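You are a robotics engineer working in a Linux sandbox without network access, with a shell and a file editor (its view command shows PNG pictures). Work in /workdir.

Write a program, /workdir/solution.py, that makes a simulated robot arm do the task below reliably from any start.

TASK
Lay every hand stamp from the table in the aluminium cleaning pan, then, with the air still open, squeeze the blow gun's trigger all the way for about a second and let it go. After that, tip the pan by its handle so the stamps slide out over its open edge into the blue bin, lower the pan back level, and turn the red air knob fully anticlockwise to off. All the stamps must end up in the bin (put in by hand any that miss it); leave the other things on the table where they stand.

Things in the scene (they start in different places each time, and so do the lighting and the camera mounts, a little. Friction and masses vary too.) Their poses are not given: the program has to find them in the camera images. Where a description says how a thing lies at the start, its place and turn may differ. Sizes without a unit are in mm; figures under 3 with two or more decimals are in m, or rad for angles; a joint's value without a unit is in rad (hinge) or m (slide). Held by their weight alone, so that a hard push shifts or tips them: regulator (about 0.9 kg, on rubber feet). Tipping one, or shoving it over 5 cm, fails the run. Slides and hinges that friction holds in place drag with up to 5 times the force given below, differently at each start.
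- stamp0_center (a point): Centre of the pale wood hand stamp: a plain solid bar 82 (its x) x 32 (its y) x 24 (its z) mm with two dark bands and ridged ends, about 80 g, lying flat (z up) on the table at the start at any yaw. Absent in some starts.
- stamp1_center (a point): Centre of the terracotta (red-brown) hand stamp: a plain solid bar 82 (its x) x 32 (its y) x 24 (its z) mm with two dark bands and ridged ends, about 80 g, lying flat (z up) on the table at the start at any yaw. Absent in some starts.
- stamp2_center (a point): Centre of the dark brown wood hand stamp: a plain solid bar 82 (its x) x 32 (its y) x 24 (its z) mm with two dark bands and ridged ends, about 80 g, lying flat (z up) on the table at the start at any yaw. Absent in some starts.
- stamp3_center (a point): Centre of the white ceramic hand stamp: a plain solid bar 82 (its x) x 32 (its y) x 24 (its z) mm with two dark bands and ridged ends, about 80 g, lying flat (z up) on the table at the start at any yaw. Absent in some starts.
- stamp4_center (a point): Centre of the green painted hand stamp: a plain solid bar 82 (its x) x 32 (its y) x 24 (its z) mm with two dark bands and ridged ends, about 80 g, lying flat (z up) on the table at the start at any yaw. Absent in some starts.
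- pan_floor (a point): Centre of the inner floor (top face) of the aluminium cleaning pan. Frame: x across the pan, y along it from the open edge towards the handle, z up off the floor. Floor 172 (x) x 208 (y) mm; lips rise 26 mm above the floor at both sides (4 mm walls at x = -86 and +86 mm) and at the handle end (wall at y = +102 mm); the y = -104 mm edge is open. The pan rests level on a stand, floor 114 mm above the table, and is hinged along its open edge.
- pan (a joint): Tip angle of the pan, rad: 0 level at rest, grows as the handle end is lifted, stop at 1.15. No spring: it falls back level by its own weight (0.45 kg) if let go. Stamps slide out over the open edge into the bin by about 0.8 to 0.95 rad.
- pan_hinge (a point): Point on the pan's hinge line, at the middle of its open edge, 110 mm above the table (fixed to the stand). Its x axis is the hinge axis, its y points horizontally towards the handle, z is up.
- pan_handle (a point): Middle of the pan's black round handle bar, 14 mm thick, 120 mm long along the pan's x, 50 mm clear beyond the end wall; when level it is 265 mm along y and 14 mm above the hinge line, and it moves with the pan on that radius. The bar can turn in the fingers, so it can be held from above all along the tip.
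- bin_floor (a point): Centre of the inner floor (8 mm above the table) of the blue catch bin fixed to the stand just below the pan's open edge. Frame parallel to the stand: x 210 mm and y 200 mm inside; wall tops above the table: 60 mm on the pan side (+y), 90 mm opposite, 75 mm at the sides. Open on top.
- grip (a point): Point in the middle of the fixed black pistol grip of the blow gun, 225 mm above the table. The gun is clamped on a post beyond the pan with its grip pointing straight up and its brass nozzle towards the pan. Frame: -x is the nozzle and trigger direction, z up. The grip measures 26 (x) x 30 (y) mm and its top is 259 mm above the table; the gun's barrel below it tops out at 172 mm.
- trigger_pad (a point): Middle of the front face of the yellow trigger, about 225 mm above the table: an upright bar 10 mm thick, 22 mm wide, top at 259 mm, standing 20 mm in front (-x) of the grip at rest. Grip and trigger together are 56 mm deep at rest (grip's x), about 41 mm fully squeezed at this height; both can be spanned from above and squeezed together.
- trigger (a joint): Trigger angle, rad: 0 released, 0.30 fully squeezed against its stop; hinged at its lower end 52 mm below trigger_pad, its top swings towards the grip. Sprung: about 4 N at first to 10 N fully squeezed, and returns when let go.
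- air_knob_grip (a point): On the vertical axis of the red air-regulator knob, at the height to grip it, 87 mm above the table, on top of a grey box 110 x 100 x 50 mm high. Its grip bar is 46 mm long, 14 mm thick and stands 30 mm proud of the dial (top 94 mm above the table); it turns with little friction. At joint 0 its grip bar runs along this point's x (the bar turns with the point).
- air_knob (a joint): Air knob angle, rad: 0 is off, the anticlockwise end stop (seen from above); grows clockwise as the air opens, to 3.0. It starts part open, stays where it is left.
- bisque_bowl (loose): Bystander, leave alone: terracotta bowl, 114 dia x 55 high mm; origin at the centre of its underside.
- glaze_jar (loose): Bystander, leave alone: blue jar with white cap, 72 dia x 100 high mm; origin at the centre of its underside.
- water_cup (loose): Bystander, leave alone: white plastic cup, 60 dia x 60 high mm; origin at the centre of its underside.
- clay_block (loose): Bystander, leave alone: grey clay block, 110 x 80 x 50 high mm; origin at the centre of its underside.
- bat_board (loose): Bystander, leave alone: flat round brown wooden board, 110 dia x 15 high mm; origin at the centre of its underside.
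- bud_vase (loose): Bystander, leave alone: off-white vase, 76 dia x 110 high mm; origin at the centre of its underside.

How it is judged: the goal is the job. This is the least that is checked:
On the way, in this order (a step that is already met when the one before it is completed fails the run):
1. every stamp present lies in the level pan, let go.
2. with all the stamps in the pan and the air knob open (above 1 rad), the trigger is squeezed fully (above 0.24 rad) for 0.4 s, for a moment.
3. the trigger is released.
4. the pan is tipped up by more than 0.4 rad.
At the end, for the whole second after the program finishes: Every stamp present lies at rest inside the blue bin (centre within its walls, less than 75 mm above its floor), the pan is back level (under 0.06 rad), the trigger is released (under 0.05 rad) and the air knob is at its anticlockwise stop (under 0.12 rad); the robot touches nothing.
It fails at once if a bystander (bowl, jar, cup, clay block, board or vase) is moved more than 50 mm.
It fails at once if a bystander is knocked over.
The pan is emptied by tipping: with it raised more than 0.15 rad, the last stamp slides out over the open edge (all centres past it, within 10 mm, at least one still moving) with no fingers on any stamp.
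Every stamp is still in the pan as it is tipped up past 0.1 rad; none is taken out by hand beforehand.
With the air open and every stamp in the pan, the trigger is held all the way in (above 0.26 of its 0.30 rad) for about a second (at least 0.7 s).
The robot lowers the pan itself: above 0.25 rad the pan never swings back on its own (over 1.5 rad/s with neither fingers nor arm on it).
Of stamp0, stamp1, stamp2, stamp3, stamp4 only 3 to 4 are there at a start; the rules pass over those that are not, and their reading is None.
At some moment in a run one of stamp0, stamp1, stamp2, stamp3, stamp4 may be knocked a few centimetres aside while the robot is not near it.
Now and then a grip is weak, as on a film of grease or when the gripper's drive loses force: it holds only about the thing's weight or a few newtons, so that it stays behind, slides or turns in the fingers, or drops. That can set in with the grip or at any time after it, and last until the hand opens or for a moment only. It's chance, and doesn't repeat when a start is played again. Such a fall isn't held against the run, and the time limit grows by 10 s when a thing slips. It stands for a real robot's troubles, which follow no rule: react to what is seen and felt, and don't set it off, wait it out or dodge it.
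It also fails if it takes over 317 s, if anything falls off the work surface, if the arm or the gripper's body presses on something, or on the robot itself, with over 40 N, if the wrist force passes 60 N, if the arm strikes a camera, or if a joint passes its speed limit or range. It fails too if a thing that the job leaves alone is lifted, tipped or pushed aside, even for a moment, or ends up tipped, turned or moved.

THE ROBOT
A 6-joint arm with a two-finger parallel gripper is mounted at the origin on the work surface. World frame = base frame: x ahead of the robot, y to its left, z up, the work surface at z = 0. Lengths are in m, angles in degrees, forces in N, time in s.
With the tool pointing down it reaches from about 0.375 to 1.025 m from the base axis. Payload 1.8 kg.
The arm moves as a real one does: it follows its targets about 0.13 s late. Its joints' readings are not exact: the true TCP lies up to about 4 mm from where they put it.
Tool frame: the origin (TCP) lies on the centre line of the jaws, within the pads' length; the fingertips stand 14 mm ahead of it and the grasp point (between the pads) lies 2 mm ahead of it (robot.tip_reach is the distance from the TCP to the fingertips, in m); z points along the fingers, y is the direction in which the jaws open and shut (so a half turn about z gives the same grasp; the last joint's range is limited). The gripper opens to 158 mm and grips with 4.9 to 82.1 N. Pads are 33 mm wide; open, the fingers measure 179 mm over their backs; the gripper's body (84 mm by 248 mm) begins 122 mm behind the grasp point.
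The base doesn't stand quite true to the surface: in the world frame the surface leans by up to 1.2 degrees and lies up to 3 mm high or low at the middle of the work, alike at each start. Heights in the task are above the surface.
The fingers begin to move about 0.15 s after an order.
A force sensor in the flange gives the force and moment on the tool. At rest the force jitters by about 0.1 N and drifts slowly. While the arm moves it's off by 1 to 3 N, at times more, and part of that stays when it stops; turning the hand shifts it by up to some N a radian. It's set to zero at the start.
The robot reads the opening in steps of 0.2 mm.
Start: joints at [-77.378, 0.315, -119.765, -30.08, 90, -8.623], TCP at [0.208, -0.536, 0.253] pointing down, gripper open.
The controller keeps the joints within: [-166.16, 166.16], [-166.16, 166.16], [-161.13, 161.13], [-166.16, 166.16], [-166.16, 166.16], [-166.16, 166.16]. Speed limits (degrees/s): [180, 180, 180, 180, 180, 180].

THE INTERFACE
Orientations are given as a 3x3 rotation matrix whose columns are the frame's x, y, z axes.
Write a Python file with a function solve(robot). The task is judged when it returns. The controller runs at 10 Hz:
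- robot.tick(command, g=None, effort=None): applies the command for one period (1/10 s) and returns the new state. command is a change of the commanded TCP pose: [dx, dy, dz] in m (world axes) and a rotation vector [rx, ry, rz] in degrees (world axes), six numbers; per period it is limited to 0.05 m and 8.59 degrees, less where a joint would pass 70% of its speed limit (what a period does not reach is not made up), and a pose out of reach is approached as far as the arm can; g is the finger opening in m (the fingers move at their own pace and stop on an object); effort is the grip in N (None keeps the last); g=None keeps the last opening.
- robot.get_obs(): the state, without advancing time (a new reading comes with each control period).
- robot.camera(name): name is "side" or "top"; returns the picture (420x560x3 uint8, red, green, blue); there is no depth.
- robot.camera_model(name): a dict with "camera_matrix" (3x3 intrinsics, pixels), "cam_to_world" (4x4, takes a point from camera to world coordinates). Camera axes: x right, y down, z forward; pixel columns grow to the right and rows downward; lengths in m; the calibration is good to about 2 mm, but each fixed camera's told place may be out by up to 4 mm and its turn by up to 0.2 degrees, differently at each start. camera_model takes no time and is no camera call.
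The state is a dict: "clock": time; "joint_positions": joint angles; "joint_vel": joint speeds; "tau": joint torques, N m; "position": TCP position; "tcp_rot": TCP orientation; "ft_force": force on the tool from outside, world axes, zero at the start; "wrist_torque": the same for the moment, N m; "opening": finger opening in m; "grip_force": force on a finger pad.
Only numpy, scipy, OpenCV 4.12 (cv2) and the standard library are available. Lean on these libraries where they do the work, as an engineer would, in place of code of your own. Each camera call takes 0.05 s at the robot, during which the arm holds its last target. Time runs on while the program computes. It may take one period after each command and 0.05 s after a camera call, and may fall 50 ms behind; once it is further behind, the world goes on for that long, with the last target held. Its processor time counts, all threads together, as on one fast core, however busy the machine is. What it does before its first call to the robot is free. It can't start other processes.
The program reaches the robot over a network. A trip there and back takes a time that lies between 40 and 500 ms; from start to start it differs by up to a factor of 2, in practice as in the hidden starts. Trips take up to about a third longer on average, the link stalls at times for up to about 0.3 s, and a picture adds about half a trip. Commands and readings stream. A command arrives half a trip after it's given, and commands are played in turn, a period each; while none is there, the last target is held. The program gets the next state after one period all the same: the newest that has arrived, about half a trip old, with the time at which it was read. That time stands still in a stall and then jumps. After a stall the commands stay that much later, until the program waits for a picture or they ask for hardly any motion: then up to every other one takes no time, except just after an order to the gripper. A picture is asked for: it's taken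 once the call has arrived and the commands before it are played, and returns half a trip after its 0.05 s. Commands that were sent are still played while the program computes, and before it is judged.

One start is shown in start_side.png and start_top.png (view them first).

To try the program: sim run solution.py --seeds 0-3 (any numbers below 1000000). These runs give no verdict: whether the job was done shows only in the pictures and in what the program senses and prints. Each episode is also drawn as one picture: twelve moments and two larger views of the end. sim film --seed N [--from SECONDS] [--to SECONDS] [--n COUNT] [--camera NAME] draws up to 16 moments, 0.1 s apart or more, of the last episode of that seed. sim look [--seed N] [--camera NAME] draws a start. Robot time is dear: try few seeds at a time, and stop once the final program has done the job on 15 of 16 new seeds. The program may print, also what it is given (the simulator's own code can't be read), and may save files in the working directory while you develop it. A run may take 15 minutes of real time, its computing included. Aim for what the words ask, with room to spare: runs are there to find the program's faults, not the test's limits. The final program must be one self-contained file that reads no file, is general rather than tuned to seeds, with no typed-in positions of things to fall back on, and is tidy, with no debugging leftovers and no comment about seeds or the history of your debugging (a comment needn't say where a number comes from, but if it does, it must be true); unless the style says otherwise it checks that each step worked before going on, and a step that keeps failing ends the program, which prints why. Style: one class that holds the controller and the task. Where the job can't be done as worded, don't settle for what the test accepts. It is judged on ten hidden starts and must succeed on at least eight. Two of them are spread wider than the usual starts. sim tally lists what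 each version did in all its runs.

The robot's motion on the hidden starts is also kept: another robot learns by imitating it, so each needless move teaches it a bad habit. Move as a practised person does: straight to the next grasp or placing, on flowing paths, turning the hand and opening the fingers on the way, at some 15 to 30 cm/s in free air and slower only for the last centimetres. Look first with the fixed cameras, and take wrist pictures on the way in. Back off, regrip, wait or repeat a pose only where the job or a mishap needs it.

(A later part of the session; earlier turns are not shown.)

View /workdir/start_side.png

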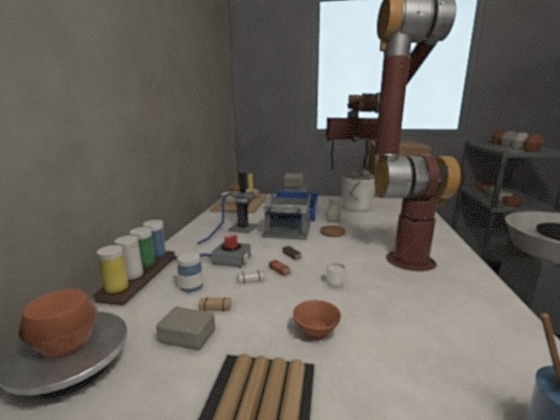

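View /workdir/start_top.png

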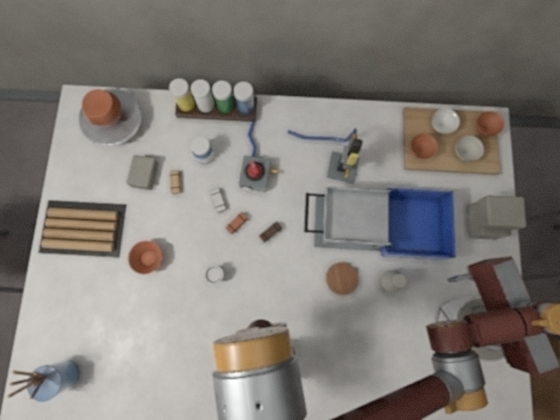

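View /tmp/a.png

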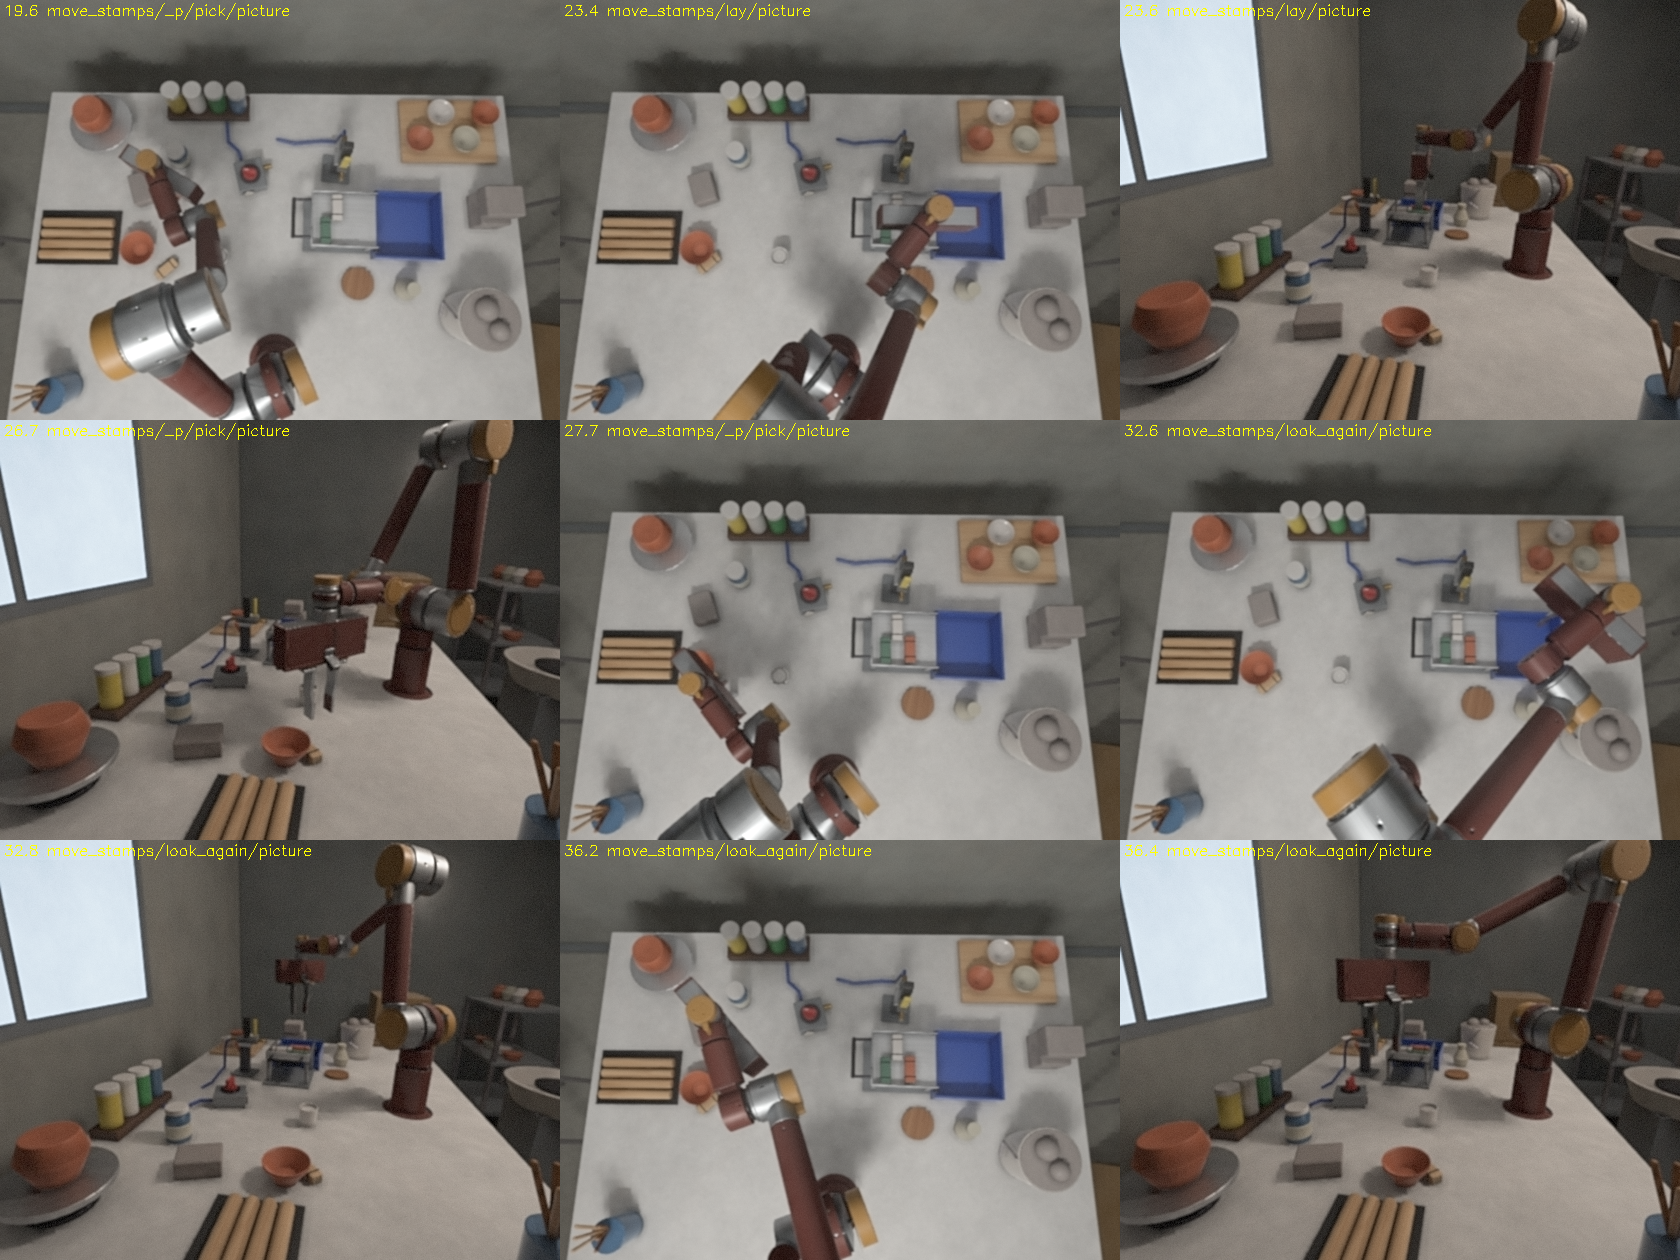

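```bash
cd /workdir; python3 - <<'E'
import pickle,numpy as np
np.set_printoptions(precision=2,suppress=True,linewidth=200)
log,pics,d=pickle.load(open('logs/l_1710808.pkl','rb'))
for h,sh,g,e,o,ph,c in log:
    if 30.3<o['clock']<34.3: print('%.2f'%o['clock'],o['joint_positions'],o['tau'],o['tcp_rot'][:,2]*57,o['wrist_torque'])
E
sim film --seed 15 --from 30.5 --to 34.5 --n 12 --camera side
```

View /workdir/pics/film_38_15.png

View /workdir/pics/film_37_7.png

```text
30.41 [  -5.86    7.31 -136.36  -52.99   89.41   -0.03] [  5.36 -10.29  12.03  -7.9    0.86   0.51] [ -0.74  -0.52 -56.99] [-0.04 -0.02 -0.04]
30.51 [  -5.85    7.32 -136.38  -53.03   89.4    -0.04] [ 4.87 -9.56 11.63 -7.65  0.97  0.53] [ -0.73  -0.52 -56.99] [-0.05  0.11 -0.04]
30.61 [  -5.85    7.32 -136.39  -53.05   89.41   -0.04] [ 4.33 -9.28 11.25 -7.4   0.92  0.58] [ -0.71  -0.52 -56.99] [-0.1   0.25 -0.03]
30.71 [  -5.85    7.32 -136.39  -53.05   89.41   -0.04] [  3.47 -19.58  11.81  -5.56   0.97   0.41] [ -0.72  -0.52 -56.99] [-0.14  0.23 -0.03]
30.80 [  -5.86    7.32 -136.39  -53.04   89.42   -0.04] [  2.31 -41.57  16.01  -1.04   1.01   0.34] [ -0.72  -0.51 -56.99] [-0.23 -0.4  -0.02]
30.91 [  -5.88    6.86 -136.28  -52.47   89.43   -0.03] [  0.08 -42.07  21.02   0.48   0.85  -0.03] [ -0.71  -0.5  -56.99] [-0.52 -3.07 -0.01]
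31.00 [  -5.9     6.12 -136.03  -51.5    89.4    -0.04] [ -2.75 -42.06  20.47   0.42   0.91  -0.35] [ -0.71  -0.53 -56.99] [-0.64 -3.26  0.01]
31.11 [  -5.91    4.95 -135.62  -49.9    89.28   -0.05] [ -6.62 -41.47  21.38   0.37   0.85  -0.89] [ -0.75  -0.64 -56.99] [-1.01 -3.2   0.04]
31.20 [  -6.01    3.76 -135.18  -48.23   89.26   -0.2 ] [ -6.06 -40.71  22.32   0.36   0.73  -0.69] [ -0.79  -0.66 -56.99] [-1.06 -2.84  0.01]
31.31 [  -6.23    2.17 -134.54  -45.92   89.27   -0.44] [ -6.49 -39.98  23.68   0.25   0.93  -0.8 ] [ -0.85  -0.64 -56.99] [-1.03 -2.87 -0.03]
31.41 [  -6.54    0.57 -133.82  -43.54   89.3    -0.76] [ -6.91 -39.02  25.02   0.01   0.73  -0.83] [ -0.91  -0.59 -56.99] [-0.94 -2.79 -0.02]
31.51 [  -6.96   -1.09 -132.98  -40.99   89.36   -1.21] [ -7.44 -37.86  26.27  -0.17   0.85  -0.8 ] [ -0.98  -0.52 -56.99] [-0.74 -2.61 -0.  ]
31.61 [  -7.5    -2.75 -132.05  -38.32   89.44   -1.77] [ -8.11 -36.65  27.7   -0.46   0.66  -0.88] [ -1.04  -0.42 -56.99] [-0.49 -2.23 -0.03]
31.71 [  -8.17   -4.36 -131.02  -35.6    89.53   -2.45] [ -8.92 -35.18  29.01  -0.62   0.66  -0.89] [ -1.11  -0.31 -56.99] [-0.16 -2.12 -0.11]
31.80 [  -8.9    -5.76 -129.98  -33.16   89.63   -3.21] [ -9.58 -33.78  29.54  -0.79   0.42  -0.9 ] [ -1.1   -0.21 -56.99] [ 0.11 -1.81 -0.12]
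31.88 [  -9.66   -6.94 -129.    -30.98   89.73   -3.99] [-10.27 -32.44  30.18  -1.05   0.2   -0.95] [ -1.11  -0.09 -56.99] [ 0.39 -1.54 -0.15]
32.00 [ -10.84   -8.42 -127.6   -28.05   89.85   -5.22] [-11.18 -30.45  31.14  -1.49  -0.27  -1.01] [ -1.13   0.07 -56.99] [ 0.79 -0.89 -0.14]
32.10 [ -11.95   -9.5  -126.4   -25.72   89.99   -6.37] [-11.83 -29.09  31.86  -1.87  -0.53  -1.  ] [ -1.15   0.23 -56.99] [ 1.21 -0.46 -0.14]
32.21 [ -13.21  -10.47 -125.12  -23.42   90.13   -7.67] [-12.89 -27.38  32.2   -2.37  -0.84  -0.93] [ -1.16   0.4  -56.99] [ 1.7   0.17 -0.17]
32.31 [ -14.41  -11.2  -124.    -21.54   90.25   -8.9 ] [-13.42 -25.85  32.55  -2.87  -1.14  -0.92] [ -1.15   0.55 -56.99] [ 2.18  0.77 -0.15]
32.39 [ -15.39  -11.69 -123.13  -20.14   90.38   -9.93] [-14.24 -24.85  32.8   -3.26  -1.6   -0.89] [ -1.15   0.71 -56.98] [ 2.71  1.43 -0.14]
32.49 [ -16.52  -12.14 -122.15  -18.67   90.52  -11.11] [-15.03 -22.89  32.74  -3.97  -1.83  -0.89] [ -1.14   0.88 -56.98] [ 3.28  2.13 -0.12]
32.58 [ -17.52  -12.45 -121.33  -17.61   90.5   -12.09] [-14.65 -21.87  31.9   -3.68  -1.89  -0.95] [ -1.04   0.85 -56.98] [ 3.38  2.37 -0.16]
32.71 [ -18.75  -12.72 -120.35  -16.48   90.44  -13.29] [-13.91 -21.43  31.19  -3.47  -2.08  -0.97] [ -0.94   0.78 -56.99] [ 3.17  2.25 -0.18]
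32.80 [ -19.51  -12.85 -119.77  -15.84   90.38  -14.03] [-13.3  -21.4   30.81  -3.42  -2.13  -0.95] [ -0.88   0.71 -56.99] [ 2.97  2.15 -0.17]
32.90 [ -20.18  -12.93 -119.26  -15.3    90.32  -14.67] [-12.58 -21.78  30.68  -3.29  -2.19  -0.98] [ -0.86   0.65 -56.99] [ 2.63  1.73 -0.19]
33.00 [ -20.66  -12.97 -118.9   -14.91   90.25  -15.13] [-11.87 -22.38  30.66  -3.03  -2.24  -0.82] [ -0.86   0.59 -56.99] [ 2.42  1.7  -0.16]
33.10 [ -20.95  -12.98 -118.67  -14.68   90.2   -15.4 ] [-11.24 -23.03  30.96  -2.87  -2.24  -0.82] [ -0.87   0.55 -56.99] [ 2.15  1.36 -0.16]
33.21 [ -21.06  -12.99 -118.58  -14.57   90.19  -15.51] [-11.47 -23.56  31.2   -2.85  -2.26  -0.78] [ -0.87   0.54 -56.99] [ 2.04  1.13 -0.12]
33.30 [ -21.07  -12.98 -118.57  -14.55   90.2   -15.53] [-11.68 -23.62  31.32  -2.85  -2.28  -0.85] [ -0.89   0.55 -56.99] [ 2.04  1.11 -0.13]
33.40 [ -21.07  -12.99 -118.56  -14.55   90.2   -15.54] [-11.77 -23.49  31.45  -2.83  -2.19  -0.93] [ -0.88   0.55 -56.99] [ 2.02  1.09 -0.13]
33.49 [ -21.07  -12.99 -118.56  -14.55   90.2   -15.54] [-11.73 -23.5   31.44  -2.81  -2.29  -0.86] [ -0.88   0.55 -56.99] [ 2.02  1.07 -0.13]
33.61 [ -21.07  -12.98 -118.56  -14.55   90.2   -15.54] [ -5.9  -24.02  30.13  -3.01  -2.15  -0.44] [ -0.88   0.55 -56.99] [ 2.03  1.08 -0.13]
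33.71 [ -21.08  -12.99 -118.56  -14.55   90.2   -15.53] [  7.9  -23.84  25.09  -4.42  -2.19   0.77] [ -0.88   0.55 -56.99] [ 2.02  1.09 -0.09]
33.80 [ -20.94  -12.96 -118.57  -14.58   90.04  -15.2 ] [  8.33 -22.45  17.47  -6.93  -1.83   0.64] [ -0.94   0.41 -56.99] [ 1.3   0.32 -0.07]
33.90 [ -20.5   -12.95 -118.8   -14.88   89.77  -14.65] [  9.15 -20.76  18.01  -7.45  -1.47   0.7 ] [ -0.99   0.13 -56.99] [ 0.64 -0.7  -0.06]
33.98 [ -19.95  -12.94 -119.16  -15.37   89.5   -14.05] [  9.78 -16.14  18.43  -7.37  -1.19   0.77] [ -0.97  -0.18 -56.99] [ 0.26 -0.9  -0.01]
34.11 [ -18.89  -12.91 -119.92  -16.39   89.08  -12.94] [11.4  -1.72 19.05 -6.78 -0.29  0.73] [ -0.88  -0.67 -56.99] [-1.04 -2.12  0.04]
34.18 [ -18.16  -12.83 -120.46  -17.13   88.92  -12.18] [12.28 -2.16 18.66 -6.65  0.05  0.71] [ -0.81  -0.86 -56.99] [-1.34 -2.08  0.07]
34.26 [ -17.34  -12.64 -121.09  -17.96   88.97  -11.37] [11.72 -2.58 18.71 -6.83  0.15  0.7 ] [ -0.78  -0.83 -56.99] [-1.14 -2.11  0.06]
34.26 [ -17.34  -12.64 -121.09  -17.96   88.97  -11.37] [11.72 -2.58 18.71 -6.83  0.15  0.7 ] [ -0.78  -0.83 -56.99] [-1.14 -2.11  0.06]
picture: /workdir/pics/part_1_15.png
```

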